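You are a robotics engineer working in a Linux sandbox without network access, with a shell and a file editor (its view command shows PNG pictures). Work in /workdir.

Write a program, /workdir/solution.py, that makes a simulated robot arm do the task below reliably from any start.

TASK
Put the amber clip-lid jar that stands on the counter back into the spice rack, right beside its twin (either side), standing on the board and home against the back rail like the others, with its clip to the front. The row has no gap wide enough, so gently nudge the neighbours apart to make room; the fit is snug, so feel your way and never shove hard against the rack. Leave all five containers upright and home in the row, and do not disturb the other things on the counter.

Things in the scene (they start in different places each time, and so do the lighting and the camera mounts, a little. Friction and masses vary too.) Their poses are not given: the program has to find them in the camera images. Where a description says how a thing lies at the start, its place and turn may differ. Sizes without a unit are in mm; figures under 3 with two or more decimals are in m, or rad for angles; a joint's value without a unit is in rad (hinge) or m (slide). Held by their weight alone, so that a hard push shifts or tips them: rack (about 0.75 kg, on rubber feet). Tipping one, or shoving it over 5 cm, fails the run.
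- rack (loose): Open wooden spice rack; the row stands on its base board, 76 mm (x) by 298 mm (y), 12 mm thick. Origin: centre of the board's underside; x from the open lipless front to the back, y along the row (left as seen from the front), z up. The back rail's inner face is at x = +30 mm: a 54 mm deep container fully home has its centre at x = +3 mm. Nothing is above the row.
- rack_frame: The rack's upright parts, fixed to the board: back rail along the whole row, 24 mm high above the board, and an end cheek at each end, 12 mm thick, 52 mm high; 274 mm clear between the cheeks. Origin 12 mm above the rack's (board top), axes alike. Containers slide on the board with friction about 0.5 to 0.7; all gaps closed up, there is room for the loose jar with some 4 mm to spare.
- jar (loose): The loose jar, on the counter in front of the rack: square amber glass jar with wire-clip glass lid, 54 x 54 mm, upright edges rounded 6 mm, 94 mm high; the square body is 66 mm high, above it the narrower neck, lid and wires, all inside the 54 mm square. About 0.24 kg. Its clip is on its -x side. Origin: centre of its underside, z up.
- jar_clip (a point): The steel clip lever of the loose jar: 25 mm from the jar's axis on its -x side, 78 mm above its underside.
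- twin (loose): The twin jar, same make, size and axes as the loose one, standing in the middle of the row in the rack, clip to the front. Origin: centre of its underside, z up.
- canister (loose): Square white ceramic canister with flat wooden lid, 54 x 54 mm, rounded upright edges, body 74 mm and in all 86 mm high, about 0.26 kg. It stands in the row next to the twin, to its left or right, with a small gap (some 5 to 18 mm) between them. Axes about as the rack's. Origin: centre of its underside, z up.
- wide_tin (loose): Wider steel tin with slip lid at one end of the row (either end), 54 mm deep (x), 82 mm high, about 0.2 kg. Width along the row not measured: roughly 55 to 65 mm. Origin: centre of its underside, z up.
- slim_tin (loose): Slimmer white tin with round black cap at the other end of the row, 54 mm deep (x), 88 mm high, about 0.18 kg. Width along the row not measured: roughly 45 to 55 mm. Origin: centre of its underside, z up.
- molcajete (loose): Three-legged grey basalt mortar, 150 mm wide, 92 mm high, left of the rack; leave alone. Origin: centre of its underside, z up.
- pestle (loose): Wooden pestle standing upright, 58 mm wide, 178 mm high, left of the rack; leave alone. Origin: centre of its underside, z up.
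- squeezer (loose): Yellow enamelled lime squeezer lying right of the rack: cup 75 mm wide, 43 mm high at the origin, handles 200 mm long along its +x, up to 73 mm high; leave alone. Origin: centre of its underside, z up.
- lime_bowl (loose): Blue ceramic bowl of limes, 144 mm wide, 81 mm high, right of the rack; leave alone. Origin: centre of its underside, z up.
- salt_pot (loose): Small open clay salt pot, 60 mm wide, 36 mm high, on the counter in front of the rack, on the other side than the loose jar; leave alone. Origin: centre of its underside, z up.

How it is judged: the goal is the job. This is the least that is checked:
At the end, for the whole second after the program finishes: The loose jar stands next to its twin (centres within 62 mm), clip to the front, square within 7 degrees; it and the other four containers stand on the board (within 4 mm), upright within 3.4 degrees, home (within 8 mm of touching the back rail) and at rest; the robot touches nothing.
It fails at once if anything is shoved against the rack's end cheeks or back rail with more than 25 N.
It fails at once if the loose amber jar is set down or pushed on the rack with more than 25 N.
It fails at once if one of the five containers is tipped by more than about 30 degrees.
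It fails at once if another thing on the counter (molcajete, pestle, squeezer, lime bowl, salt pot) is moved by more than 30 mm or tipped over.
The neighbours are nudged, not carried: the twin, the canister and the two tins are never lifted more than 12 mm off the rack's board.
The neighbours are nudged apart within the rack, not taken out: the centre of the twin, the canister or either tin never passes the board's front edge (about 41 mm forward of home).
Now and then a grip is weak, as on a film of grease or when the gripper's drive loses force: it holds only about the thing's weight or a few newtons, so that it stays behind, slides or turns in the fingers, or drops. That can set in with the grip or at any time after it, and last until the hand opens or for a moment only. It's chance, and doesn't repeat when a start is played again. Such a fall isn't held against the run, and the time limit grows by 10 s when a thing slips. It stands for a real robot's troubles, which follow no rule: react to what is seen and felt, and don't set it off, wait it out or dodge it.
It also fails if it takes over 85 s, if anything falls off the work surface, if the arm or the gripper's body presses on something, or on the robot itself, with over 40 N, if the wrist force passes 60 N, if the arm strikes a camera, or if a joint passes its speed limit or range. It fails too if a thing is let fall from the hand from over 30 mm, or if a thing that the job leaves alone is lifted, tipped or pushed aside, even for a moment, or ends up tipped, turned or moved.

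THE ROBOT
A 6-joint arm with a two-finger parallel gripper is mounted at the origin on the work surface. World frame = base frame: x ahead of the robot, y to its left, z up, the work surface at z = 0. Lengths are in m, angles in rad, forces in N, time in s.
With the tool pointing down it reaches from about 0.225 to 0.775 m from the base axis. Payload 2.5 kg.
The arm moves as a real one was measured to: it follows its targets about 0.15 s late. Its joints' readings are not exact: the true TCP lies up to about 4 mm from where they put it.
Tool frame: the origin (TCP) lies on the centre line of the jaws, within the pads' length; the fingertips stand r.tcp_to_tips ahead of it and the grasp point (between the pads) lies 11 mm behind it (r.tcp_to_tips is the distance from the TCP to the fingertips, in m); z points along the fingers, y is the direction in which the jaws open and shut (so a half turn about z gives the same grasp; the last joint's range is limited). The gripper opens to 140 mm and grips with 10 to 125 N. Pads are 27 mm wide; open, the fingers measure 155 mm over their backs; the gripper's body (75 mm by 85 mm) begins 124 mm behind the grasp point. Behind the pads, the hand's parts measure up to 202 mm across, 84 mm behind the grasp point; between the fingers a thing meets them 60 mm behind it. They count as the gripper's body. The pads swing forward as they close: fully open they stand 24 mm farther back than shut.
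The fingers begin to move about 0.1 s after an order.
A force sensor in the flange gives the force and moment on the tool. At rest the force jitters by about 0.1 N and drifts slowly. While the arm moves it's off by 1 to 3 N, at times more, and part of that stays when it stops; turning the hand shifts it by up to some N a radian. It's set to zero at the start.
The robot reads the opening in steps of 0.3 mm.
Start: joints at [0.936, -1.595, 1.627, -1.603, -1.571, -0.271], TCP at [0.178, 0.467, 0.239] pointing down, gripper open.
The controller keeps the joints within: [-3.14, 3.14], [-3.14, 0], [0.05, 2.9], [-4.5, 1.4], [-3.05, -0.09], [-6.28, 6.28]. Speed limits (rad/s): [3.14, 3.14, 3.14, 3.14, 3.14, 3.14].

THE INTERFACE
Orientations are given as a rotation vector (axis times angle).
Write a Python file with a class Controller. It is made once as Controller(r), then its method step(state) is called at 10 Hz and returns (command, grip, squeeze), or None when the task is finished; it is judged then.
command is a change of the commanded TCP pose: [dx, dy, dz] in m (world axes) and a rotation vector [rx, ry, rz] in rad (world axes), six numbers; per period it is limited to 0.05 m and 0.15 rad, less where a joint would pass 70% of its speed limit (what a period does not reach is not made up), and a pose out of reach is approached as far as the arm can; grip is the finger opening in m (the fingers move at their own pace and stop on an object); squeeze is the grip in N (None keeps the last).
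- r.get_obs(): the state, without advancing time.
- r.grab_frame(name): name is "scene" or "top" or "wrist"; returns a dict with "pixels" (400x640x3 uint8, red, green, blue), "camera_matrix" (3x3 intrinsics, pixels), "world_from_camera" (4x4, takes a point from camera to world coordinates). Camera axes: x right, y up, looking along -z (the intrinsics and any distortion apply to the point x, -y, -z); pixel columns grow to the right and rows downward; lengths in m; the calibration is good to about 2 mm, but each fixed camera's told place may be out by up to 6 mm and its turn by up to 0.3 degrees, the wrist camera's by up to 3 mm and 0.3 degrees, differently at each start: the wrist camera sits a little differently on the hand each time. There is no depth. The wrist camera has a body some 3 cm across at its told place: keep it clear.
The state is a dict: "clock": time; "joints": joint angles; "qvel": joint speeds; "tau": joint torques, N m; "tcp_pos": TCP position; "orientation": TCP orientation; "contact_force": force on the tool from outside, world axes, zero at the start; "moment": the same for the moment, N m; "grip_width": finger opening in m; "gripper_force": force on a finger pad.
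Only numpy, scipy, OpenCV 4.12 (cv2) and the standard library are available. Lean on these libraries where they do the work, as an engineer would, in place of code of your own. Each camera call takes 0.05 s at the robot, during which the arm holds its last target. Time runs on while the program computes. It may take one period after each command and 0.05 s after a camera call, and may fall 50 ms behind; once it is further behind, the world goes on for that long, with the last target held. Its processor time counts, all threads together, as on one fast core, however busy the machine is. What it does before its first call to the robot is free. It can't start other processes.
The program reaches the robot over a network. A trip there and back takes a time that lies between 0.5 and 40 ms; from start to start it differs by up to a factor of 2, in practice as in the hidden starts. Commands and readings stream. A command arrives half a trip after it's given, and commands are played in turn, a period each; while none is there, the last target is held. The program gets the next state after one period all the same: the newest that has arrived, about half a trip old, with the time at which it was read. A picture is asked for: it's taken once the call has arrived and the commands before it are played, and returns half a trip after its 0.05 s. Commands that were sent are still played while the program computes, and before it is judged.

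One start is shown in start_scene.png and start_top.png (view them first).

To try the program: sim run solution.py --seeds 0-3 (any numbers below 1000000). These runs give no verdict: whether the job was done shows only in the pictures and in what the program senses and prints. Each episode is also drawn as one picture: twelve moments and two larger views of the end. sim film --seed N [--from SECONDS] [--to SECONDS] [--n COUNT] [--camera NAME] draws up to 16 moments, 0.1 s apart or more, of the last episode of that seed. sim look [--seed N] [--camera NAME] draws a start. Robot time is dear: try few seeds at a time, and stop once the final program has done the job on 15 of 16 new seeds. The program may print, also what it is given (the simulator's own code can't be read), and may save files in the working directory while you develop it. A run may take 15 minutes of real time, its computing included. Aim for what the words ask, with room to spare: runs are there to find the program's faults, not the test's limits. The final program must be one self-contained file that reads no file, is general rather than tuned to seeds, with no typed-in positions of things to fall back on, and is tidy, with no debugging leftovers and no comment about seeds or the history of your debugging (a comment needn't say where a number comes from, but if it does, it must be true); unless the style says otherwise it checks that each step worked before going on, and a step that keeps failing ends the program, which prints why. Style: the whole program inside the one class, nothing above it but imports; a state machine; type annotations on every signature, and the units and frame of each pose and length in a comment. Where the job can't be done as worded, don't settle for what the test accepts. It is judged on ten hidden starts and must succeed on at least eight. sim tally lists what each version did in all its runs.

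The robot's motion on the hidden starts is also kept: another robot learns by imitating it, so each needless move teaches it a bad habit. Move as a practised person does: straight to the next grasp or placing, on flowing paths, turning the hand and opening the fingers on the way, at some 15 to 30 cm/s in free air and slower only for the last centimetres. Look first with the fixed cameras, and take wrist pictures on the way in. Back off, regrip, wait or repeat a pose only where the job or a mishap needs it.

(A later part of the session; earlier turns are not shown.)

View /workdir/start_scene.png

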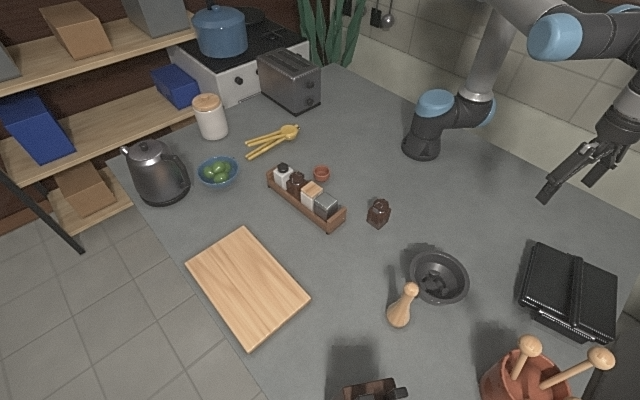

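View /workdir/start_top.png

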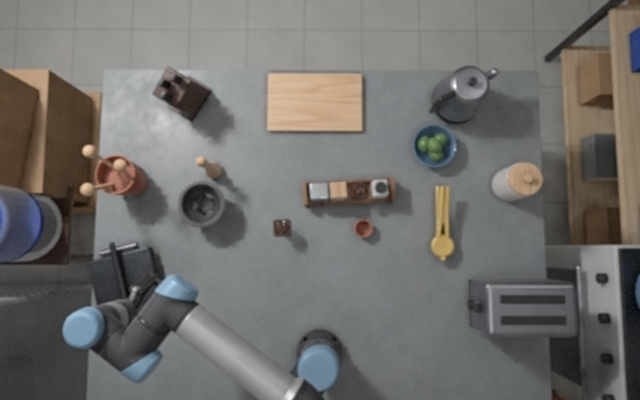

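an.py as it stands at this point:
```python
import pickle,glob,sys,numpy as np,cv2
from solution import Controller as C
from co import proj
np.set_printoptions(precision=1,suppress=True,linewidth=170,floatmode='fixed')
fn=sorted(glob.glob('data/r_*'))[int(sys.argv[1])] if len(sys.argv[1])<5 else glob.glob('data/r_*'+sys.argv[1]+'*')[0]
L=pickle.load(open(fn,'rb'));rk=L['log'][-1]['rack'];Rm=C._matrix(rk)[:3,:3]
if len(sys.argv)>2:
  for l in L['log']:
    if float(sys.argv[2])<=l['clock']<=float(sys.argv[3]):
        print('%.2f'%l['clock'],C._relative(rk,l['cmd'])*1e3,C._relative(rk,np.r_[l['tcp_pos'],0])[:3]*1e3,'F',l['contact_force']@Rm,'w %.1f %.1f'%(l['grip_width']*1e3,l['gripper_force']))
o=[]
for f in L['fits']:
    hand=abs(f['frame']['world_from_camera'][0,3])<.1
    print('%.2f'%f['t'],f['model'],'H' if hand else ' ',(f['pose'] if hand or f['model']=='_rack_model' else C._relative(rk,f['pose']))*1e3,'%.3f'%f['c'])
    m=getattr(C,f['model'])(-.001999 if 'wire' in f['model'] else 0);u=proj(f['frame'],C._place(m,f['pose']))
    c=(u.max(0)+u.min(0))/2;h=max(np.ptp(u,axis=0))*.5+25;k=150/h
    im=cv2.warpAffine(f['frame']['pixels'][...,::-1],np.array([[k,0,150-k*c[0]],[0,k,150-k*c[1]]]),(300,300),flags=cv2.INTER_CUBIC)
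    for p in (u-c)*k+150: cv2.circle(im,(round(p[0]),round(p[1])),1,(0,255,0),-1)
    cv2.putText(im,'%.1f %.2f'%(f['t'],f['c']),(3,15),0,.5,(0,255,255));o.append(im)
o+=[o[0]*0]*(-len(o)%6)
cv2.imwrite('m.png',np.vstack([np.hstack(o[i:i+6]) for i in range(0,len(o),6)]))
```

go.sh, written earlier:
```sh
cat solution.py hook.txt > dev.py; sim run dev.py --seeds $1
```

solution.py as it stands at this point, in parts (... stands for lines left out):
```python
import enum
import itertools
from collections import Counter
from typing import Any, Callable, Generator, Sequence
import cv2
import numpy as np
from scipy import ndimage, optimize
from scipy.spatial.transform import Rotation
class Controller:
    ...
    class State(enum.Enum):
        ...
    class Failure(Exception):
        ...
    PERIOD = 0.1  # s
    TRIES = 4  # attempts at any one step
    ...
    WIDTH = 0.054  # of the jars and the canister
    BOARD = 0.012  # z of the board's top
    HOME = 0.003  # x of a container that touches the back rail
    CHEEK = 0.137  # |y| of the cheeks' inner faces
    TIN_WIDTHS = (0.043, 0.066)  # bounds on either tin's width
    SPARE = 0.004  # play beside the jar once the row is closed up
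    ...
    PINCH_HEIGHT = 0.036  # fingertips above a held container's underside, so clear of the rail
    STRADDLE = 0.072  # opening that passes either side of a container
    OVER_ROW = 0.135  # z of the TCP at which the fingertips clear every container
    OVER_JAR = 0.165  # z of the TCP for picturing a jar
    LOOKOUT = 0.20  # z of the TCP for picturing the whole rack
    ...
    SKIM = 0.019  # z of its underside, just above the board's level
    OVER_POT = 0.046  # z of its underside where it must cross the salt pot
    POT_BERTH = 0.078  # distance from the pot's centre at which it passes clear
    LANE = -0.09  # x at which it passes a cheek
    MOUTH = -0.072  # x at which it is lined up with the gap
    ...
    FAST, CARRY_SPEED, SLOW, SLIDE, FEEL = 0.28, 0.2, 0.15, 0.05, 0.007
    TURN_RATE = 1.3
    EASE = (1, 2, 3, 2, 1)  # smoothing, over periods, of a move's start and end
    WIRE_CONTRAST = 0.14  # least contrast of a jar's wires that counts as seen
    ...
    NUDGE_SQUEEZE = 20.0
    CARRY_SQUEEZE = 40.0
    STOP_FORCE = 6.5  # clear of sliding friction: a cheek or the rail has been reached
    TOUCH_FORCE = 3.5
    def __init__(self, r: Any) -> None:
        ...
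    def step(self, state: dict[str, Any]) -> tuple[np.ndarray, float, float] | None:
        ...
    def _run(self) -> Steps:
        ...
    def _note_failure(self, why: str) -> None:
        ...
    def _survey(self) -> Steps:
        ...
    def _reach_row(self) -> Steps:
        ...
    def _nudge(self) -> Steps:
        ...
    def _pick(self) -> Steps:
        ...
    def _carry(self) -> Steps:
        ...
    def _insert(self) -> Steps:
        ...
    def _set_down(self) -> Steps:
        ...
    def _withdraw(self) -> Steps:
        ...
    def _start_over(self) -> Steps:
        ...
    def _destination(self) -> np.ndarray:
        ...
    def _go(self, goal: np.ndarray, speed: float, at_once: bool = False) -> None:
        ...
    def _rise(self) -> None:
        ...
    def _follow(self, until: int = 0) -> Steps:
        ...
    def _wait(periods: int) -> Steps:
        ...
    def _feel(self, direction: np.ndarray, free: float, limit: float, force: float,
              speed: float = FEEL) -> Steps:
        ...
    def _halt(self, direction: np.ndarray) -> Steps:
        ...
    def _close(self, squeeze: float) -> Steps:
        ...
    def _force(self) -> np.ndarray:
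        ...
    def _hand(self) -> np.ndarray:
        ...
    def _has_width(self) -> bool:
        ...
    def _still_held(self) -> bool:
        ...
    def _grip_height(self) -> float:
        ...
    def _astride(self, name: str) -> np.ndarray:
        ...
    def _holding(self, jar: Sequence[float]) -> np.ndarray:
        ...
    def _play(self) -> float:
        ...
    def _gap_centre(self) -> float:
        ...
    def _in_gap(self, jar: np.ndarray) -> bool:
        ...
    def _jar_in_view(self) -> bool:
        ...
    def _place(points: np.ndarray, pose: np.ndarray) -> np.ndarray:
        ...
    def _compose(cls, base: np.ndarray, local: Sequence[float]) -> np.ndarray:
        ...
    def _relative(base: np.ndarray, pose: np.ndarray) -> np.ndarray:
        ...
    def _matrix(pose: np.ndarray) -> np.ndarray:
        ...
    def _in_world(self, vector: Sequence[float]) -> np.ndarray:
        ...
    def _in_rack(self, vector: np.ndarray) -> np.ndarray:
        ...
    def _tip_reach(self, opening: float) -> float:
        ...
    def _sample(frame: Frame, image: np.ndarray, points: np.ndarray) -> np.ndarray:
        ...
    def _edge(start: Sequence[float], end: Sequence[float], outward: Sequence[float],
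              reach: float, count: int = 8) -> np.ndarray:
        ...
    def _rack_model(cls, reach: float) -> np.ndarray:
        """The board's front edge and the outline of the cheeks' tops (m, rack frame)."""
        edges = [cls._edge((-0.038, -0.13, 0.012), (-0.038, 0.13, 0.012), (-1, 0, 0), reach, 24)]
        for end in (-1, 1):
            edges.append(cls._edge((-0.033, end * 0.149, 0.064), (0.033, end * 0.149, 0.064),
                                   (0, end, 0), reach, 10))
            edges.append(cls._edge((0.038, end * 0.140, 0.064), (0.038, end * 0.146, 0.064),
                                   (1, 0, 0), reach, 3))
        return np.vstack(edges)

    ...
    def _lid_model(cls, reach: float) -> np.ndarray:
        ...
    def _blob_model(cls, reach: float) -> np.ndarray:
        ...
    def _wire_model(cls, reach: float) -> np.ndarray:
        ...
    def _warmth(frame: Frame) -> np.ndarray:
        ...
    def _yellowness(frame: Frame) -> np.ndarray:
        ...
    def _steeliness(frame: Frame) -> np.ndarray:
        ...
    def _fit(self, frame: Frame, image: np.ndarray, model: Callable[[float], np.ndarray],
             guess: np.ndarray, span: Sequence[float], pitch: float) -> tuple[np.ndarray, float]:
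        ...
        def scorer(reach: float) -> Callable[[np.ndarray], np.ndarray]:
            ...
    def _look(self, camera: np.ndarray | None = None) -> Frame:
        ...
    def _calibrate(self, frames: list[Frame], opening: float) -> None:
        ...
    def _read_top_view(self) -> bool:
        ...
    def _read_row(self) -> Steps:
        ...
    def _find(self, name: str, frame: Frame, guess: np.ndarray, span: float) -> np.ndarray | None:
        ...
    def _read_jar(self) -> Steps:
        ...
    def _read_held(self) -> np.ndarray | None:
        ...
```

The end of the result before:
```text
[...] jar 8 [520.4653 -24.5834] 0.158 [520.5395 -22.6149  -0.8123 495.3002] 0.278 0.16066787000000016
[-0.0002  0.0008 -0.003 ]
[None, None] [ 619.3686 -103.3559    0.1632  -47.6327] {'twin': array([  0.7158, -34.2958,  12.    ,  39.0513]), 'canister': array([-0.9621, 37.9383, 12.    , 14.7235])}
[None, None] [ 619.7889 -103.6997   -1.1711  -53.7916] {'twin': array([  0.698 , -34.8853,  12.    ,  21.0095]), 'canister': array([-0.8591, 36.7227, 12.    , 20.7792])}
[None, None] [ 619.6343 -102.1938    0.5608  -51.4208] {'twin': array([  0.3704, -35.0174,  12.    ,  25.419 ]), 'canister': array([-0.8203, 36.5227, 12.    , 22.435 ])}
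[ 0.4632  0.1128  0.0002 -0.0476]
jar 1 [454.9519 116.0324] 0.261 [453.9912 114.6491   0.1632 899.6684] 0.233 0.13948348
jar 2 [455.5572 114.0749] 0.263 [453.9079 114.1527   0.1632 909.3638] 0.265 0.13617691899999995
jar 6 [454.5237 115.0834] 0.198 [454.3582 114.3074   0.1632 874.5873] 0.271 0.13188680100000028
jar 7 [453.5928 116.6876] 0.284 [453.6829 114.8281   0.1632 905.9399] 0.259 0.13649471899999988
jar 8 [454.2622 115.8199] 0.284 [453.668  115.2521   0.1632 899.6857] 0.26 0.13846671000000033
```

```bash
cd /workdir; bash go.sh 1; python3 an.py -1 2 40
```

View /workdir/m.png

```text
seed 1: ran (20.38 s)
  peaks (forces smoothed over 0.04 s; joint_speed as a share of its limit): {'wrist_N': 10.24, 'joint_speed': 0.32}
  printed:
    data/r_1799217816964905805.pkl
      0.0 s  SURVEY
      1.6 s  REACH_ROW
      2.4 s  NUDGE
      6.1 s  NUDGE
      9.3 s  PICK
     12.6 s  CARRY
     14.2 s  INSERT
     17.7 s  WITHDRAW
    The jar stands home beside its twin.
    mount [ 2.6  1.3 -0.9] play 1.6 held [ -0.    0.5 -41.5  -0. ]
seed 1 drawn, picture: /workdir/pics/film_8_1.png
1 run
2.06 [-46.5  51.4 203.1 -57.0] [-95.1  97.9 208.2] F [-0.4  1.9 -0.0] w 140.1 0.0
2.16 [-28.3  34.3 201.3 -32.0] [-74.5  78.6 206.2] F [ 2.5  2.3 -1.2] w 140.1 0.0
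2.31 [-14.6  21.5 199.9 -13.2] [-49.6  54.7 203.4] F [2.0 1.9 1.0] w 140.1 0.0
2.41 [ -7.5  15.8 197.7  -3.8] [-34.5  40.6 202.1] F [1.5 0.8 0.8] w 140.1 0.0
2.51 [ -4.4  16.0 193.0  -0.6] [-20.7  27.7 200.5] F [1.7 2.3 0.6] w 140.1 0.0
2.61 [ -2.9  20.6 184.1  -0.5] [-11.5  19.7 198.1] F [1.9 1.4 0.8] w 117.5 0.0
2.71 [ -1.1  26.0 172.1  -0.3] [ -6.4  17.4 194.0] F [1.7 0.1 1.0] w 92.6 0.0
2.81 [  0.5  30.7 158.2  -0.1] [ -3.7  19.7 186.5] F [1.4 1.1 1.6] w 72.4 0.0
2.91 [  1.2  33.0 143.7  -0.0] [ -1.7  24.1 176.0] F [1.0 1.0 0.4] w 72.0 0.0
3.01 [  1.5  33.8 128.8   0.0] [ -0.0  28.6 163.1] F [0.6 2.1 0.3] w 72.0 0.0
3.11 [  1.5  33.8 113.8   0.0] [  1.0  31.6 149.0] F [ 1.9  0.8 -0.2] w 72.0 0.0
3.21 [ 1.5 33.8 98.7  0.0] [  1.5  33.1 134.4] F [ 2.9  1.0 -1.7] w 72.0 0.0
3.31 [ 1.5 33.8 83.7  0.0] [  1.6  33.6 119.4] F [ 1.2  2.6 -0.2] w 72.0 0.0
3.41 [ 1.5 33.8 70.3  0.0] [  1.7  33.7 104.4] F [2.4 0.8 0.8] w 72.0 0.0
3.51 [ 1.5 33.8 60.2  0.0] [ 1.7 33.7 89.5] F [0.4 2.1 0.2] w 72.0 0.0
3.61 [ 1.5 33.8 55.2  0.0] [ 1.6 33.7 75.9] F [ 1.7  1.7 -1.5] w 72.0 0.0
3.71 [ 1.5 33.8 53.5  0.0] [ 1.5 33.7 65.0] F [ 1.7  1.7 -1.1] w 72.0 0.0
3.81 [ 1.5 33.8 53.5  0.0] [ 1.4 33.8 58.2] F [ 1.3  1.7 -0.6] w 72.0 0.0
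3.91 [ 1.5 33.8 53.5  0.0] [ 1.4 33.8 54.9] F [0.9 1.7 0.3] w 72.0 0.0
4.01 [ 1.5 33.8 53.5  0.0] [ 1.5 33.8 53.9] F [1.4 2.1 0.0] w 72.0 0.0
4.11 [ 1.5 33.8 53.5  0.0] [ 1.7 33.7 53.8] F [1.6 0.6 0.4] w 53.1 20.9
4.21 [ 1.5 33.8 53.5  0.0] [ 1.7 33.8 53.8] F [1.8 1.5 2.6] w 53.1 21.3
4.31 [ 1.5 38.8 53.5  0.0] [ 1.7 33.7 53.9] F [1.7 1.3 2.9] w 53.1 21.3
4.41 [ 1.5 41.4 53.5  0.0] [ 1.7 34.1 53.8] F [ 1.3 -0.1  3.6] w 53.1 21.3
4.51 [ 1.5 42.7 53.5  0.0] [ 1.7 37.0 53.8] F [1.7 0.3 2.7] w 53.1 21.3
4.61 [ 1.5 43.4 53.5  0.0] [ 1.7 39.9 53.8] F [1.8 0.4 2.9] w 53.1 21.3
4.71 [ 1.5 44.1 53.5  0.0] [ 1.7 41.7 53.9] F [ 1.7 -1.0  2.5] w 53.1 21.3
4.81 [ 1.5 44.8 53.5  0.0] [ 1.7 42.7 53.8] F [ 1.6 -0.1  2.9] w 53.1 21.3
4.91 [ 1.5 45.5 53.5  0.0] [ 1.7 43.6 53.9] F [ 1.5 -0.3  2.8] w 53.1 21.3
5.01 [ 1.5 46.2 53.5  0.0] [ 1.7 44.2 53.8] F [ 1.3 -0.2  2.8] w 53.1 21.3
5.11 [ 1.5 46.9 53.5  0.0] [ 1.7 44.9 53.8] F [ 1.8 -0.6  3.0] w 53.1 21.3
5.21 [ 1.5 47.6 53.5  0.0] [ 1.7 45.6 53.8] F [ 1.9 -0.3  3.1] w 53.1 21.3
5.31 [ 1.5 48.3 53.5  0.0] [ 1.7 46.4 53.9] F [1.5 0.0 3.0] w 53.1 21.3
5.41 [ 1.5 49.0 53.5  0.0] [ 1.7 47.1 53.9] F [ 1.4 -0.5  2.8] w 53.1 21.3
5.51 [ 1.5 49.7 53.5  0.0] [ 1.7 47.7 53.9] F [ 1.7 -0.4  3.0] w 53.1 21.3
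5.61 [ 1.5 50.4 53.5  0.0] [ 1.7 48.5 53.8] F [ 1.4 -0.1  2.9] w 53.1 21.3
5.71 [ 1.5 51.1 53.5  0.0] [ 1.7 49.2 53.8] F [ 1.3 -0.9  2.5] w 53.1 21.3
5.81 [ 1.5 49.0 53.5  0.0] [ 1.7 49.3 53.9] F [ 0.7 -5.3  3.1] w 53.1 21.3
5.91 [ 1.5 49.0 53.5  0.0] [ 1.7 49.3 53.9] F [ 0.9 -5.6  2.8] w 53.1 21.3
6.01 [ 1.5 49.0 53.5  0.0] [ 1.7 49.0 53.8] F [ 1.3 -1.0  2.6] w 53.1 21.3
6.11 [ 1.5 47.5 53.5  0.0] [ 1.5 49.2 53.6] F [1.3 1.4 0.4] w 71.4 0.0
6.27 [ 1.5 42.9 53.5  0.0] [ 1.5 48.9 53.6] F [1.1 1.6 0.3] w 72.0 0.0
6.37 [ 1.5 33.7 53.5  0.0] [ 1.5 47.6 53.6] F [ 0.9  1.8 -0.5] w 72.0 0.0
6.47 [ 1.5 21.4 53.5  0.0] [ 1.5 43.8 53.6] F [ 1.7  2.3 -0.6] w 72.0 0.0
6.57 [ 1.5  7.6 53.5  0.0] [ 1.5 36.2 53.5] F [1.5 3.1 0.0] w 72.0 0.0
6.67 [ 1.5 -6.2 53.5  0.0] [ 1.6 25.4 53.5] F [0.8 1.6 1.0] w 72.0 0.0
6.77 [  1.5 -18.5  53.5   0.0] [ 1.6 12.6 53.6] F [1.3 1.3 0.6] w 72.0 0.0
6.87 [  1.5 -27.7  53.5   0.0] [ 1.6 -0.8 53.6] F [ 2.7  2.3 -0.2] w 72.0 0.0
6.97 [  1.5 -32.3  53.5   0.0] [  1.6 -13.3  53.5] F [0.8 2.2 1.1] w 72.0 0.0
7.07 [  1.5 -33.8  53.5   0.0] [  1.6 -23.2  53.6] F [ 1.8  0.5 -0.1] w 72.0 0.0
7.17 [  1.5 -33.8  53.5   0.0] [  1.5 -29.5  53.5] F [ 1.2  2.0 -0.4] w 72.0 0.0
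7.27 [  1.5 -33.8  53.5   0.0] [  1.5 -32.5  53.5] F [ 1.5  1.0 -0.1] w 72.0 0.0
7.37 [  1.5 -33.8  53.5   0.0] [  1.5 -33.5  53.6] F [1.0 1.6 0.5] w 72.0 0.0
7.47 [  1.5 -33.8  53.5   0.0] [  1.7 -33.8  53.8] F [3.0 1.2 1.6] w 53.5 20.6
7.57 [  1.5 -33.8  53.5   0.0] [  1.7 -33.8  53.8] F [1.2 2.3 2.1] w 53.5 20.9
7.67 [  1.5 -38.8  53.5   0.0] [  1.7 -33.7  53.8] F [1.5 2.1 2.1] w 53.5 20.9
7.77 [  1.5 -43.8  53.5   0.0] [  1.6 -34.2  53.7] F [1.3 3.2 2.9] w 53.5 20.9
7.87 [  1.5 -48.8  53.5   0.0] [  1.6 -37.4  53.7] F [1.2 3.2 2.3] w 53.5 20.9
7.97 [  1.5 -53.8  53.5   0.0] [  1.7 -41.9  53.8] F [2.5 2.7 2.7] w 53.5 20.9
8.07 [  1.5 -56.4  53.5   0.0] [  1.6 -46.8  53.8] F [1.1 4.8 2.2] w 53.5 21.0
8.17 [  1.5 -57.7  53.5   0.0] [  1.6 -51.4  53.8] F [2.0 3.0 2.5] w 53.5 20.9
8.27 [  1.5 -58.4  53.5   0.0] [  1.6 -54.8  53.8] F [1.1 3.3 2.1] w 53.5 20.9
8.37 [  1.5 -59.1  53.5   0.0] [  1.6 -56.7  53.8] F [1.0 3.1 3.1] w 53.5 20.9
8.47 [  1.5 -59.8  53.5   0.0] [  1.6 -57.8  53.8] F [1.6 3.3 2.3] w 53.5 20.9
8.57 [  1.5 -60.5  53.5   0.0] [  1.6 -58.6  53.8] F [1.1 3.5 2.4] w 53.5 20.9
8.67 [  1.5 -61.2  53.5   0.0] [  1.6 -59.3  53.8] F [1.1 3.8 2.6] w 53.5 20.9
8.77 [  1.5 -61.9  53.5   0.0] [  1.6 -60.1  53.8] F [1.8 3.2 2.7] w 53.5 20.9
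8.87 [  1.5 -62.6  53.5   0.0] [  1.6 -60.4  53.8] F [0.7 7.5 3.9] w 53.5 21.0
8.97 [  1.5 -60.2  53.5   0.0] [  1.6 -60.5  53.8] F [ 0.5 10.9  4.5] w 53.5 21.1
9.07 [  1.5 -60.2  53.5   0.0] [  1.6 -60.6  53.8] F [ 0.6 10.2  3.8] w 53.5 21.1
9.17 [  1.5 -60.2  53.5   0.0] [  1.7 -60.4  53.8] F [1.2 3.9 2.4] w 53.5 20.9
9.27 [  1.5 -60.2  55.8   0.0] [  1.5 -60.4  53.6] F [1.8 2.1 0.3] w 71.7 0.0
9.42 [  1.5 -60.2  62.5   0.0] [  1.4 -60.3  53.8] F [ 1.4  2.1 -0.1] w 72.0 0.0
9.52 [  1.5 -60.2  75.9   0.0] [  1.4 -60.2  55.7] F [ 1.4  1.8 -0.3] w 72.0 0.0
9.62 [  1.5 -60.2  93.8   0.0] [  1.3 -60.2  61.1] F [ 1.0  1.8 -0.5] w 72.0 0.0
9.72 [ -1.5 -61.3 112.3   0.0] [  1.4 -60.2  72.1] F [ 1.7  1.3 -0.6] w 72.0 0.0
9.82 [-10.4 -64.4 127.8   0.0] [  1.2 -60.5  87.7] F [3.1 1.2 0.7] w 72.0 0.0
9.92 [-28.2 -70.5 138.6   0.0] [ -1.2 -61.3 105.2] F [ 1.9  2.0 -0.3] w 72.0 0.0
10.02 [-52.0 -78.8 146.4   0.0] [ -8.7 -64.0 121.0] F [ 3.0  2.8 -0.3] w 72.0 0.0
10.12 [-78.8 -88.0 152.6   0.0] [-23.3 -69.2 133.7] F [3.1 1.2 1.3] w 72.0 0.0
10.22 [-102.6  -98.8  158.0    0.0] [-44.3 -76.6 143.1] F [2.9 0.2 1.8] w 72.0 0.0
10.32 [-120.4 -112.7  162.0    0.0] [-68.8 -85.5 150.4] F [ 3.1 -0.2  0.4] w 72.0 0.0
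10.42 [-129.3 -128.7  163.8    0.0] [-92.4 -95.9 156.2] F [ 0.8  2.1 -0.4] w 72.0 0.0
10.52 [-132.3 -142.6  164.2    0.0] [-111.5 -108.7  160.6] F [ 1.1  0.0 -0.5] w 72.0 0.0
10.62 [-132.3 -150.3  164.0    0.0] [-123.5 -123.0  163.0] F [ 2.1  1.3 -0.6] w 72.0 0.0
10.77 [-132.8 -153.3  162.6   18.0] [-130.8 -139.9  164.1] F [ 0.8  2.0 -0.4] w 72.0 0.0
10.87 [-134.3 -154.8  158.6   72.0] [-131.9 -146.9  163.9] F [0.7 1.9 0.3] w 72.0 0.0
10.97 [-136.9 -157.2  150.4  162.0] [-132.7 -151.5  162.7] F [1.8 1.9 1.4] w 72.0 0.0
11.07 [-139.4 -159.7  139.1  252.0] [-133.9 -154.1  159.3] F [0.8 2.3 1.6] w 72.0 0.0
11.17 [-140.9 -161.1  125.7  306.0] [-135.9 -156.5  152.6] F [1.9 1.6 1.0] w 72.0 0.0
11.27 [-141.4 -161.6  111.9  324.0] [-138.2 -158.8  142.6] F [2.5 2.1 0.7] w 72.0 0.0
11.37 [-141.4 -161.6   97.8  324.0] [-139.9 -160.4  130.4] F [2.9 2.8 1.7] w 72.0 0.0
11.47 [-141.4 -161.6   83.7  324.0] [-140.7 -161.3  116.9] F [ 3.0  1.9 -0.5] w 72.0 0.0
11.57 [-141.4 -161.6   69.7  324.0] [-141.1 -161.6  103.1] F [ 1.7  2.2 -0.3] w 72.0 0.0
11.67 [-141.4 -161.6   57.2  324.0] [-141.2 -161.7   89.1] F [ 0.7  1.3 -0.3] w 72.0 0.0
11.77 [-141.4 -161.6   47.8  324.0] [-141.2 -161.7   75.2] F [2.3 2.6 0.8] w 72.0 0.0
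11.87 [-141.4 -161.6   43.1  324.0] [-141.3 -161.6   62.4] F [1.3 2.8 0.7] w 72.0 0.0
11.97 [-141.4 -161.6   41.5  324.0] [-141.4 -161.6   52.3] F [ 2.7  1.3 -0.1] w 72.0 0.0
12.07 [-141.4 -161.6   41.5  324.0] [-141.5 -161.6   45.9] F [ 2.4  2.3 -0.4] w 72.0 0.0
12.17 [-141.4 -161.6   41.5  324.0] [-141.5 -161.6   42.9] F [ 2.1  2.7 -0.4] w 72.0 0.0
12.27 [-141.4 -161.6   41.5  324.0] [-141.5 -161.6   41.9] F [ 2.1  2.8 -0.1] w 72.0 0.0
12.37 [-141.4 -161.6   41.5  324.0] [-141.2 -161.6   41.9] F [5.1 0.6 3.3] w 52.5 42.2
12.47 [-141.4 -161.6   41.5  324.0] [-141.1 -161.7   41.9] F [2.0 2.9 5.4] w 52.5 42.7
12.57 [-141.4 -161.7   43.7  324.0] [-141.1 -161.7   41.9] F [1.9 2.9 5.5] w 52.5 42.7
12.72 [-140.5 -159.9   47.9  312.0] [-141.3 -161.6   42.0] F [ 1.8  2.3 -0.7] w 52.5 42.2
12.82 [-138.0 -154.3   54.2  276.0] [-141.5 -161.3   43.2] F [ 2.2  2.3 -2.6] w 52.5 42.2
12.92 [-133.1 -142.9   58.4  204.0] [-140.8 -159.8   46.6] F [ 2.5  2.0 -1.9] w 52.5 42.2
13.02 [-126.5 -127.7   60.5  120.0] [-138.6 -155.2   51.7] F [ 0.8  0.5 -2.0] w 52.5 42.1
13.18 [-119.0 -110.4   60.5   48.0] [-133.4 -143.4   57.5] F [ 1.5  2.3 -1.5] w 52.5 42.1
13.28 [-111.3  -93.0   60.5   12.0] [-128.3 -131.9   59.4] F [ 2.8  1.9 -2.1] w 52.5 42.1
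13.38 [-103.5  -75.5   60.5    0.0] [-121.5 -116.4   60.1] F [ 2.0  2.6 -2.0] w 52.5 42.1
13.47 [-95.6 -57.9  60.5   0.0] [-114.0  -99.6   60.3] F [ 0.1  0.4 -2.0] w 52.5 42.1
13.62 [-87.7 -40.4  60.5   0.0] [-104.6  -78.0   60.4] F [ 1.7  0.3 -2.3] w 52.5 42.1
13.72 [-80.7 -24.8  60.5   0.0] [-98.1 -63.6  60.4] F [ 1.3  0.6 -3.3] w 52.5 42.1
13.82 [-75.5 -13.1  60.5   0.0] [-90.7 -47.2  60.4] F [ 2.8  0.9 -4.2] w 52.5 42.1
13.93 [-72.9  -7.3  60.5   0.0] [-83.7 -31.5  60.4] F [ 1.7  2.1 -2.4] w 52.5 42.1
14.07 [-72.0  -5.3  60.5   0.0] [-76.8 -15.8  60.4] F [ 1.9  1.7 -2.2] w 52.5 42.1
14.18 [-67.0  -5.3  60.5   0.0] [-74.3 -10.0  60.3] F [ 2.4  1.8 -1.2] w 52.5 42.1
14.32 [-62.0  -5.3  60.5   0.0] [-72.0  -6.0  60.3] F [ 0.7  1.8 -2.1] w 52.5 42.1
14.43 [-57.0  -5.3  60.5   0.0] [-68.5  -5.5  60.4] F [ 1.4  1.4 -2.7] w 52.5 42.1
14.53 [-52.0  -5.3  60.5   0.0] [-63.9  -5.4  60.4] F [ 0.8  2.2 -2.6] w 52.5 42.1
14.62 [-49.5  -5.3  60.5   0.0] [-59.1  -5.3  60.3] F [ 1.7  2.0 -2.3] w 52.5 42.1
14.72 [-47.0  -5.3  60.5   0.0] [-54.4  -5.4  60.4] F [ 1.5  1.4 -2.2] w 52.5 42.1
14.82 [-44.5  -5.3  60.5   0.0] [-51.0  -5.4  60.3] F [ 1.6  1.0 -2.0] w 52.5 42.1
14.93 [-42.0  -5.3  60.5   0.0] [-48.2  -5.3  60.3] F [ 1.0  1.4 -2.2] w 52.5 42.1
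15.03 [-39.5  -5.3  60.5   0.0] [-45.7  -5.3  60.3] F [ 1.3  0.4 -2.4] w 52.5 42.1
15.12 [-37.0  -5.3  60.5   0.0] [-43.2  -5.4  60.3] F [ 0.9  0.9 -2.0] w 52.5 42.1
15.22 [-32.0  -5.3  60.5   0.0] [-40.6  -5.3  60.3] F [ 1.2  1.3 -2.9] w 52.5 42.1
15.32 [-27.0  -5.3  60.5   0.0] [-37.8  -5.3  60.3] F [ 1.2  1.1 -3.1] w 52.5 42.1
15.43 [-22.0  -5.3  56.5   0.0] [-33.8  -5.3  60.3] F [ 1.4  0.6 -1.5] w 52.5 42.1
15.53 [-17.0  -5.3  56.5   0.0] [-28.9  -5.4  59.9] F [ 0.9  2.0 -1.9] w 52.5 42.1
15.62 [-12.0  -5.3  56.5   0.0] [-24.1  -5.3  57.8] F [ 0.6  1.3 -3.1] w 52.5 42.1
15.72 [-7.0 -5.3 56.5  0.0] [-19.1  -5.3  56.7] F [ 1.1  1.4 -2.9] w 52.5 42.1
15.82 [-2.0 -5.3 56.5  0.0] [-14.1  -5.4  56.4] F [ 1.3  1.9 -3.1] w 52.5 42.1
15.93 [-0.0 -5.3 56.5  0.0] [-9.1 -5.4 56.3] F [ 1.3  1.8 -2.5] w 52.5 42.1
16.02 [ 0.7 -5.3 56.5  0.0] [-4.4 -5.4 56.3] F [ 1.0  1.6 -2.0] w 52.5 42.1
16.12 [ 1.4 -5.3 56.5  0.0] [-1.5 -5.3 56.3] F [ 1.1  1.1 -2.6] w 52.5 42.1
16.23 [ 2.1 -5.3 56.5  0.0] [-0.0 -5.3 56.3] F [ 0.8  1.6 -2.1] w 52.5 42.1
16.32 [ 2.8 -5.3 56.5  0.0] [ 0.9 -5.4 56.3] F [ 1.5  1.5 -2.1] w 52.5 42.1
16.43 [ 3.5 -5.3 56.5  0.0] [ 1.6 -5.3 56.3] F [ 1.3  0.9 -2.4] w 52.5 42.1
16.52 [ 4.2 -5.3 56.5  0.0] [ 2.3 -5.3 56.3] F [ 1.0  1.3 -2.8] w 52.5 42.1
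16.62 [ 4.9 -5.3 56.5  0.0] [ 3.0 -5.3 56.2] F [ 1.2  1.5 -2.2] w 52.5 42.1
16.73 [ 5.6 -5.3 56.5  0.0] [ 3.7 -5.3 56.3] F [ 0.8  1.7 -2.1] w 52.5 42.1
16.82 [ 6.3 -5.3 56.5  0.0] [ 4.5 -5.4 56.3] F [ 0.8  1.3 -2.5] w 52.5 42.1
16.93 [ 7.0 -5.3 56.5  0.0] [ 5.1 -5.3 56.3] F [ 1.1  1.4 -2.3] w 52.5 42.1
17.02 [ 5.4 -5.3 56.5  0.0] [ 5.7 -5.3 56.2] F [-1.9  1.3 -1.7] w 52.5 42.2
17.12 [ 5.4 -5.3 55.8  0.0] [ 5.8 -5.3 56.1] F [-2.5  1.5 -1.3] w 52.5 42.2
17.23 [ 5.4 -5.3 55.1  0.0] [ 5.6 -5.4 56.1] F [ 0.8  1.4 -2.5] w 52.5 42.1
17.32 [ 5.4 -5.3 54.4  0.0] [ 5.3 -5.4 55.8] F [ 1.0  1.1 -2.5] w 52.5 42.1
17.43 [ 5.4 -5.3 53.7  0.0] [ 5.2 -5.4 55.1] F [ 1.3  0.9 -2.6] w 52.5 42.1
17.52 [ 5.4 -5.3 53.0  0.0] [ 5.2 -5.4 54.5] F [ 1.8  0.9 -1.9] w 52.5 42.1
17.62 [ 5.4 -5.3 54.5  0.0] [ 5.4 -5.4 54.2] F [-0.2  1.7  4.9] w 52.5 42.7
17.73 [ 5.4 -5.3 54.5  0.0] [ 5.5 -5.4 54.1] F [-1.3  1.9  6.4] w 52.5 42.9
17.82 [ 5.4 -5.3 54.5  0.0] [ 5.4 -5.4 54.2] F [ 1.7  1.5 -0.8] w 52.5 42.2
17.93 [ 5.4 -5.3 56.2  0.0] [ 5.4 -5.4 54.4] F [1.4 1.6 0.3] w 71.4 0.0
18.02 [ 5.4 -5.3 61.4  0.0] [ 5.3 -5.3 54.6] F [ 1.6  1.8 -0.1] w 72.0 0.0
18.12 [ 5.4 -5.3 71.8  0.0] [ 5.2 -5.3 56.1] F [ 1.7  1.3 -0.1] w 72.0 0.0
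18.23 [ 5.4 -5.3 85.8  0.0] [ 5.2 -5.3 60.4] F [ 1.1  1.1 -0.2] w 72.0 0.0
18.32 [  5.4  -5.3 101.4   0.0] [ 5.2 -5.4 68.9] F [ 2.0  1.8 -0.6] w 72.0 0.0
18.43 [  5.4  -5.3 117.0   0.0] [ 5.4 -5.4 81.1] F [ 1.4  1.7 -0.2] w 72.0 0.0
18.52 [  5.4  -5.3 132.7   0.0] [ 5.5 -5.3 95.7] F [0.9 2.0 0.9] w 72.0 0.0
18.62 [  5.4  -5.3 146.6   0.0] [  5.6  -5.4 111.1] F [ 1.0  0.7 -0.7] w 72.0 0.0
18.73 [  5.4  -5.3 157.0   0.0] [  5.6  -5.4 126.5] F [ 1.6 -0.1  0.4] w 72.0 0.0
18.82 [  5.4  -5.3 162.2   0.0] [  5.6  -5.4 140.7] F [1.9 1.3 0.7] w 72.0 0.0
18.93 [  5.4  -5.3 164.0   0.0] [  5.6  -5.4 152.1] F [1.8 1.5 0.8] w 72.0 0.0
19.02 [  5.4  -5.3 164.0   0.0] [  5.6  -5.4 159.2] F [1.2 1.5 0.6] w 72.0 0.0
0.00 _rack_model   [624.5 173.1   0.0 170.3] 0.019
2.31 _rack_model   [632.1 161.3   1.0 171.1] 0.063
2.41 _wire_model   [ 1.2 33.8 12.0 12.3] 0.244
2.41 _lid_model   [  1.9 -33.8  12.0  13.6] 0.042
6.11 _wire_model   [ 0.4 50.0 12.0 21.0] 0.205
9.27 _lid_model   [  0.7 -59.6  12.0   5.6] 0.050
10.77 _blob_model   [-138.4 -163.0    0.0    0.0] 0.171
10.77 _wire_model   [-141.4 -161.6    0.0  324.0] 0.265
12.57 _wire_model H [ -1.6   0.5 -41.5 -49.6] 0.177
13.02 _wire_model H [ -1.1   1.6 -41.5  41.2] 0.182
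13.47 _wire_model H [ -1.6   0.4 -41.5 -45.4] 0.197
13.93 _wire_model H [ -1.4   1.0 -41.5   4.8] 0.177
14.18 _wire_model H [ -1.1   1.5 -41.5  38.0] 0.174
19.02 _wire_model   [ 0.8 48.2 12.0 -2.0] 0.303
19.02 _lid_model   [  2.2 -60.3  12.0   1.5] 0.044
19.02 _wire_model   [ 4.4 -5.6 12.0  3.1] 0.289
```

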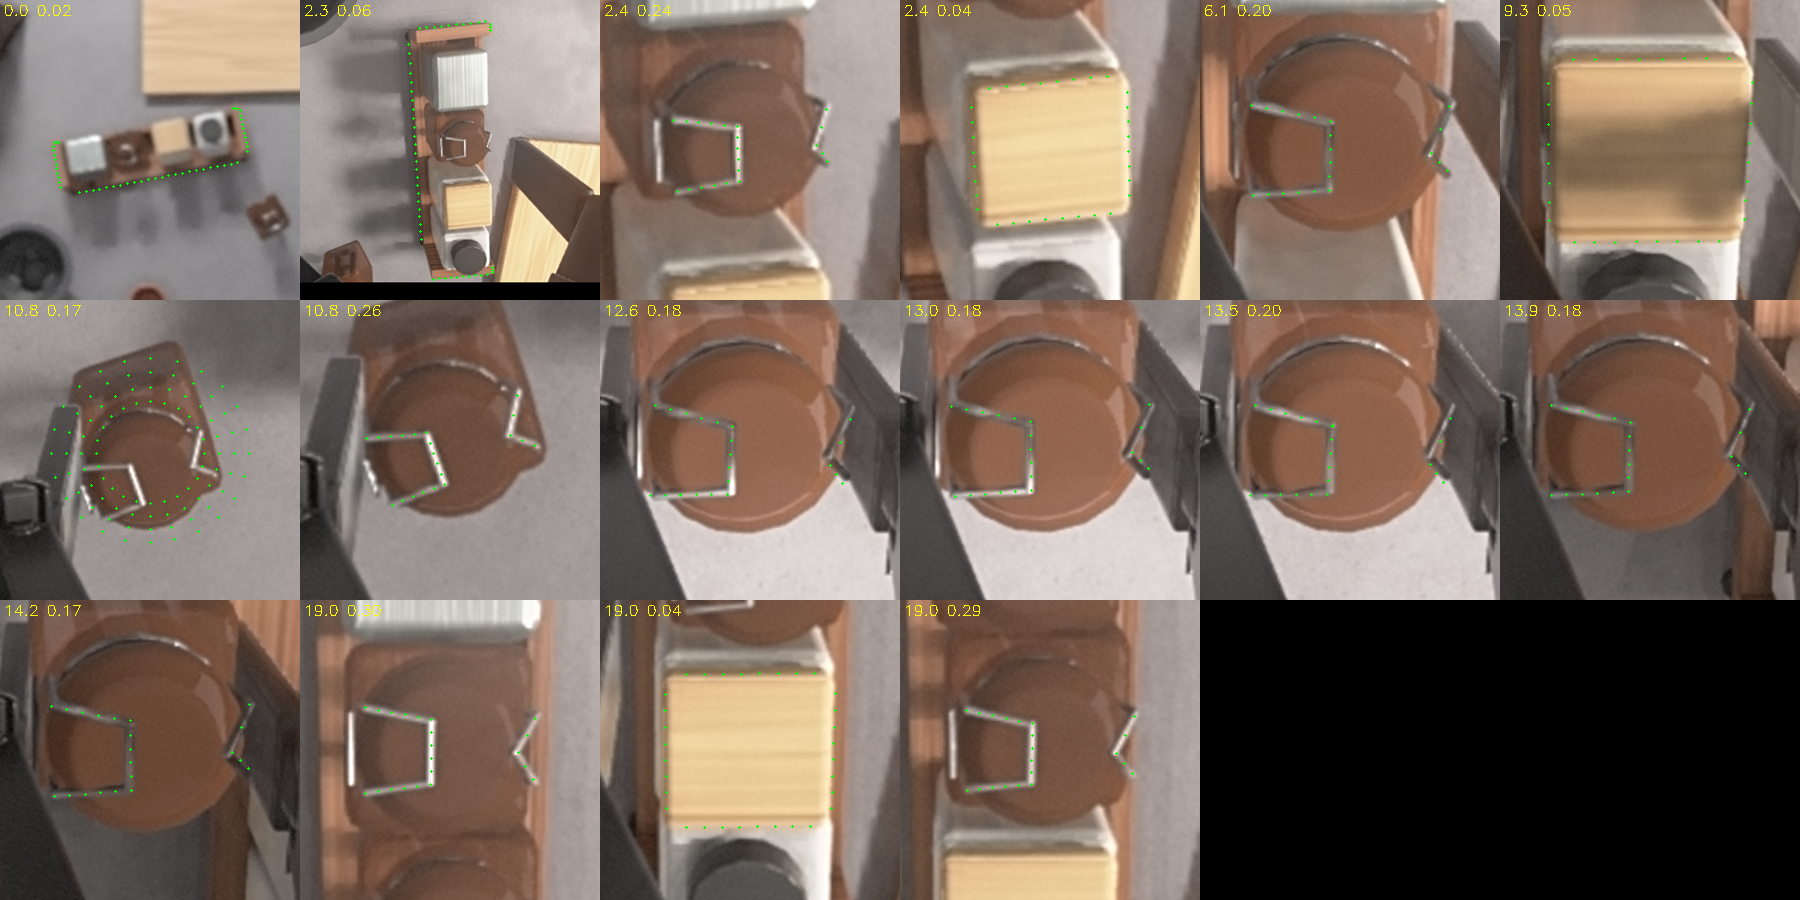

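View /workdir/pics/film_8_1.png

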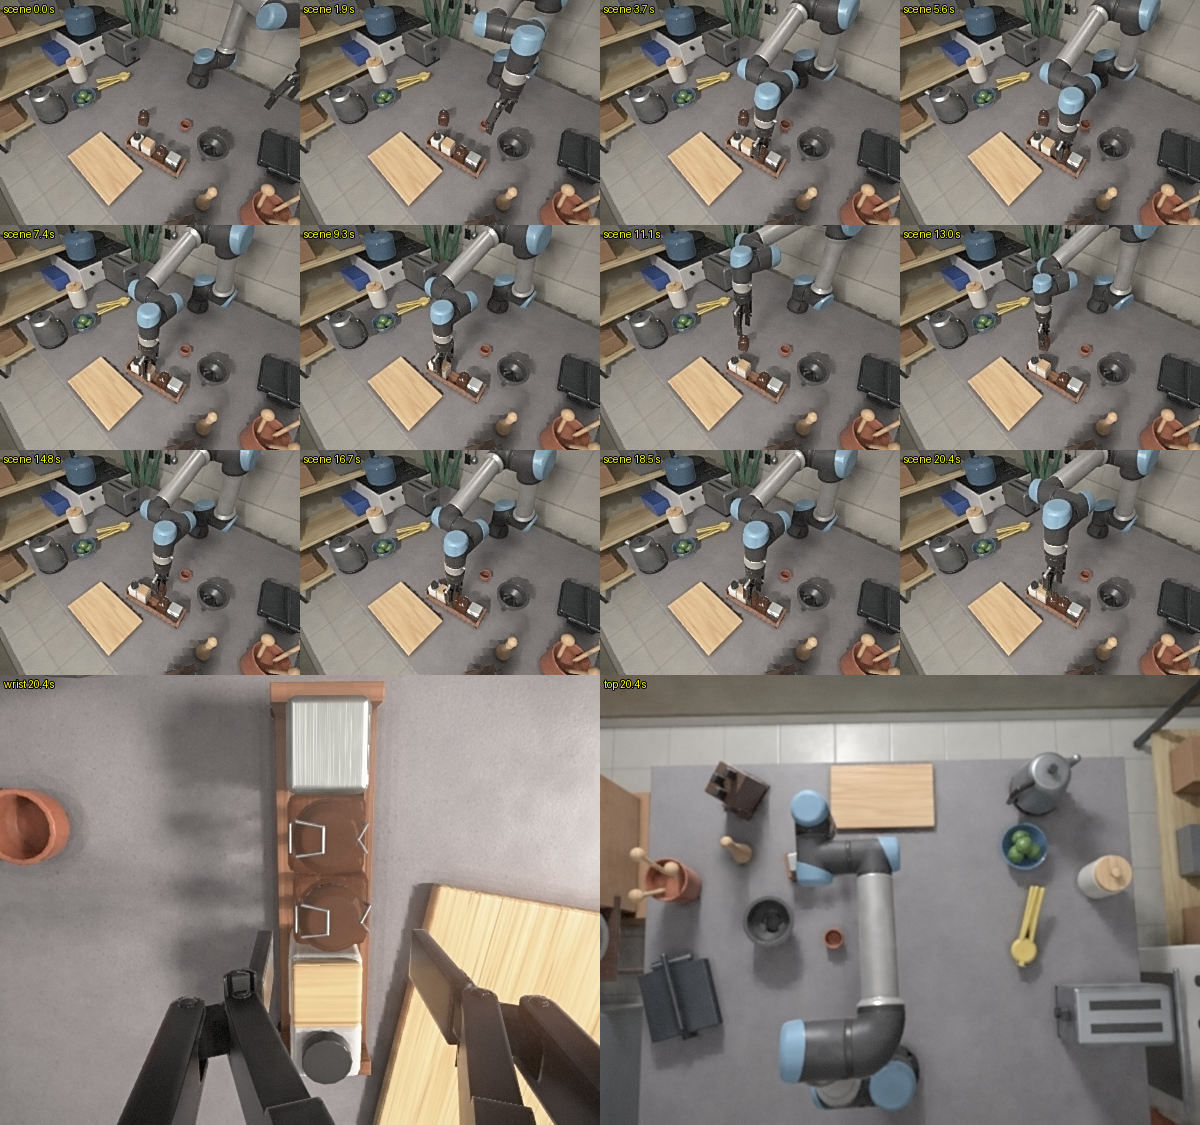

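```bash
cd /workdir; sed -i 's/(-0.038, -0.13, 0.012), (-0.038, 0.13, 0.012)/(-0.038, -0.11, 0.0), (-0.038, 0.11, 0.0)/' solution.py; bash go.sh 4-6; for i in -3 -2 -1; do python3 an.py $i; cp m.png m$i.png; done
```

```text
seed 4: ran (14.97 s)
  peaks (forces smoothed over 0.04 s; joint_speed as a share of its limit): {'wrist_N': 7.98, 'joint_speed': 0.24}
  printed:
    data/r_1799217981738520114.pkl
      0.0 s  SURVEY
      1.6 s  REACH_ROW
      3.0 s  NUDGE
      6.2 s  NUDGE
      9.6 s  the twin slipped instead of closing up
      9.6 s  NUDGE
     10.9 s  the twin slipped instead of closing up
     10.9 s  NUDGE
     12.3 s  the twin slipped instead of closing up
     12.3 s  NUDGE
     13.6 s  the twin slipped instead of closing up
    Stopped: the twin slipped instead of closing up (4 times)
    mount [ 0.9 -0.7  1.7] play 6.5 held [0. 0. 0. 0.]
seed 5: ran (31.93 s)
  peaks (forces smoothed over 0.04 s; joint_speed as a share of its limit): {'wrist_N': 32.43, 'joint_speed': 0.42}
  printed:
    data/r_1799217982246903413.pkl
      0.0 s  SURVEY
      1.6 s  REACH_ROW
      2.4 s  NUDGE
      6.6 s  NUDGE
     11.3 s  the twin slipped instead of closing up
     11.3 s  NUDGE
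     12.9 s  PICK
     17.4 s  CARRY
     20.1 s  the jar slipped in the fingers
     20.1 s  SET_DOWN
     22.3 s  PICK
     25.1 s  CARRY
     25.9 s  INSERT
     29.2 s  WITHDRAW
    The jar stands home beside its twin.
    mount [ 0.1 -2.3 -0.9] play 7.4 held [ -0.    0.3 -41.5  -0. ]
seed 6: ran (15.77 s)
  peaks (forces smoothed over 0.04 s; joint_speed as a share of its limit): {'wrist_N': 9.01, 'joint_speed': 0.24}
  printed:
    data/r_1799217982035341406.pkl
      0.0 s  SURVEY
      1.6 s  REACH_ROW
      3.1 s  NUDGE
      6.8 s  NUDGE
     10.7 s  the canister slipped instead of closing up
     10.7 s  NUDGE
     11.9 s  the canister slipped instead of closing up
     11.9 s  NUDGE
     13.2 s  the canister slipped instead of closing up
     13.2 s  NUDGE
     14.4 s  the canister slipped instead of closing up
    Stopped: the canister slipped instead of closing up (4 times)
    mount [-0.1  0.9 -3. ] play 10.9 held [0. 0. 0. 0.]
seed 4 drawn, picture: /workdir/pics/film_11_4.png
seed 5 drawn, picture: /workdir/pics/film_11_5.png
seed 6 drawn, picture: /workdir/pics/film_11_6.png
3 run
0.00 _rack_model   [ 566.3  -99.3    0.0 -170.0] 0.021
2.91 _rack_model   [ 572.9 -101.9   -0.4 -167.5] 0.074
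3.01 _wire_model   [-0.5 35.9 12.0 12.0] 0.258
3.01 _lid_model   [ -0.1 -27.5  12.0  12.6] 0.038
6.21 _lid_model   [  0.9 -44.6  12.0   0.7] 0.066
9.56 _wire_model   [ 0.5 69.8 12.0  5.0] 0.283
10.92 _wire_model   [ 0.6 69.8 12.0  5.7] 0.277
12.27 _wire_model   [ 0.7 69.9 12.0  9.1] 0.273
13.62 _wire_model   [ 0.6 69.9 12.0 11.9] 0.271
0.00 _rack_model   [ 617.9 -104.3    0.0  -45.9] 0.017
3.01 _rack_model   [ 619.9 -102.3    0.7  -49.9] 0.066
3.11 _wire_model   [ -0.1 -34.7  12.0  37.4] 0.232
3.11 _lid_model   [-2.0 38.0 12.0 25.3] 0.043
6.81 _wire_model   [  0.1 -48.5  12.0  11.4] 0.270
10.67 _lid_model   [ 0.6 70.3 12.0 -8.3] 0.048
11.92 _lid_model   [ 0.6 70.3 12.0 -3.6] 0.047
13.17 _lid_model   [ 0.6 70.4 12.0 -5.4] 0.047
14.42 _lid_model   [ 0.6 70.4 12.0 -3.5] 0.047
0.00 _rack_model   [ 562.1   88.0    0.0 -101.1] 0.017
2.31 _rack_model   [563.6  86.5  -2.4 -92.8] 0.065
2.41 _wire_model   [ -1.2 -29.9  12.0  51.1] 0.238
2.41 _lid_model   [ -0.8  38.1  12.0 -16.4] 0.042
6.61 _lid_model   [ 1.5 54.6 12.0  3.3] 0.062
11.26 _wire_model   [  0.9 -60.5  12.0  28.7] 0.262
12.91 _wire_model   [  0.7 -60.9  12.0  -5.7] 0.269
14.52 _blob_model   [ -83.8 -308.9    0.0    0.0] 0.173
14.52 _wire_model   [ -85.4 -306.7    0.0 1667.2] 0.184
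17.42 _wire_model H [ -0.8   0.2 -41.5 -37.3] 0.213
17.87 _wire_model H [ -0.7   0.1 -41.5 -42.9] 0.207
18.32 _wire_model H [ -0.9   0.3 -41.5 -42.3] 0.212
18.77 _wire_model H [ -1.0   0.5 -41.5 -50.2] 0.228
19.22 _wire_model H [ -1.1   0.6 -41.5 -38.7] 0.252
19.68 _wire_model H [ -1.0   0.8 -41.5 -22.9] 0.257
20.12 _wire_model H [ -0.8   1.4 -41.5  27.2] 0.241
23.32 _blob_model   [ -74.5  -30.9    0.0 1667.2] 0.153
23.32 _wire_model   [-77.3 -34.5   0.0 -15.7] 0.283
25.12 _wire_model H [ -1.1   0.3 -41.5 -28.8] 0.271
25.57 _wire_model H [ -1.2   0.3 -41.5 -27.6] 0.253
25.93 _wire_model H [ -1.2   0.3 -41.5 -26.2] 0.250
30.58 _wire_model   [  1.4 -61.4  12.0  -3.1] 0.272
30.58 _lid_model   [ 2.8 51.9 12.0 -1.3] 0.057
30.58 _wire_model   [ 2.4 -3.3 12.0 12.3] 0.280
```

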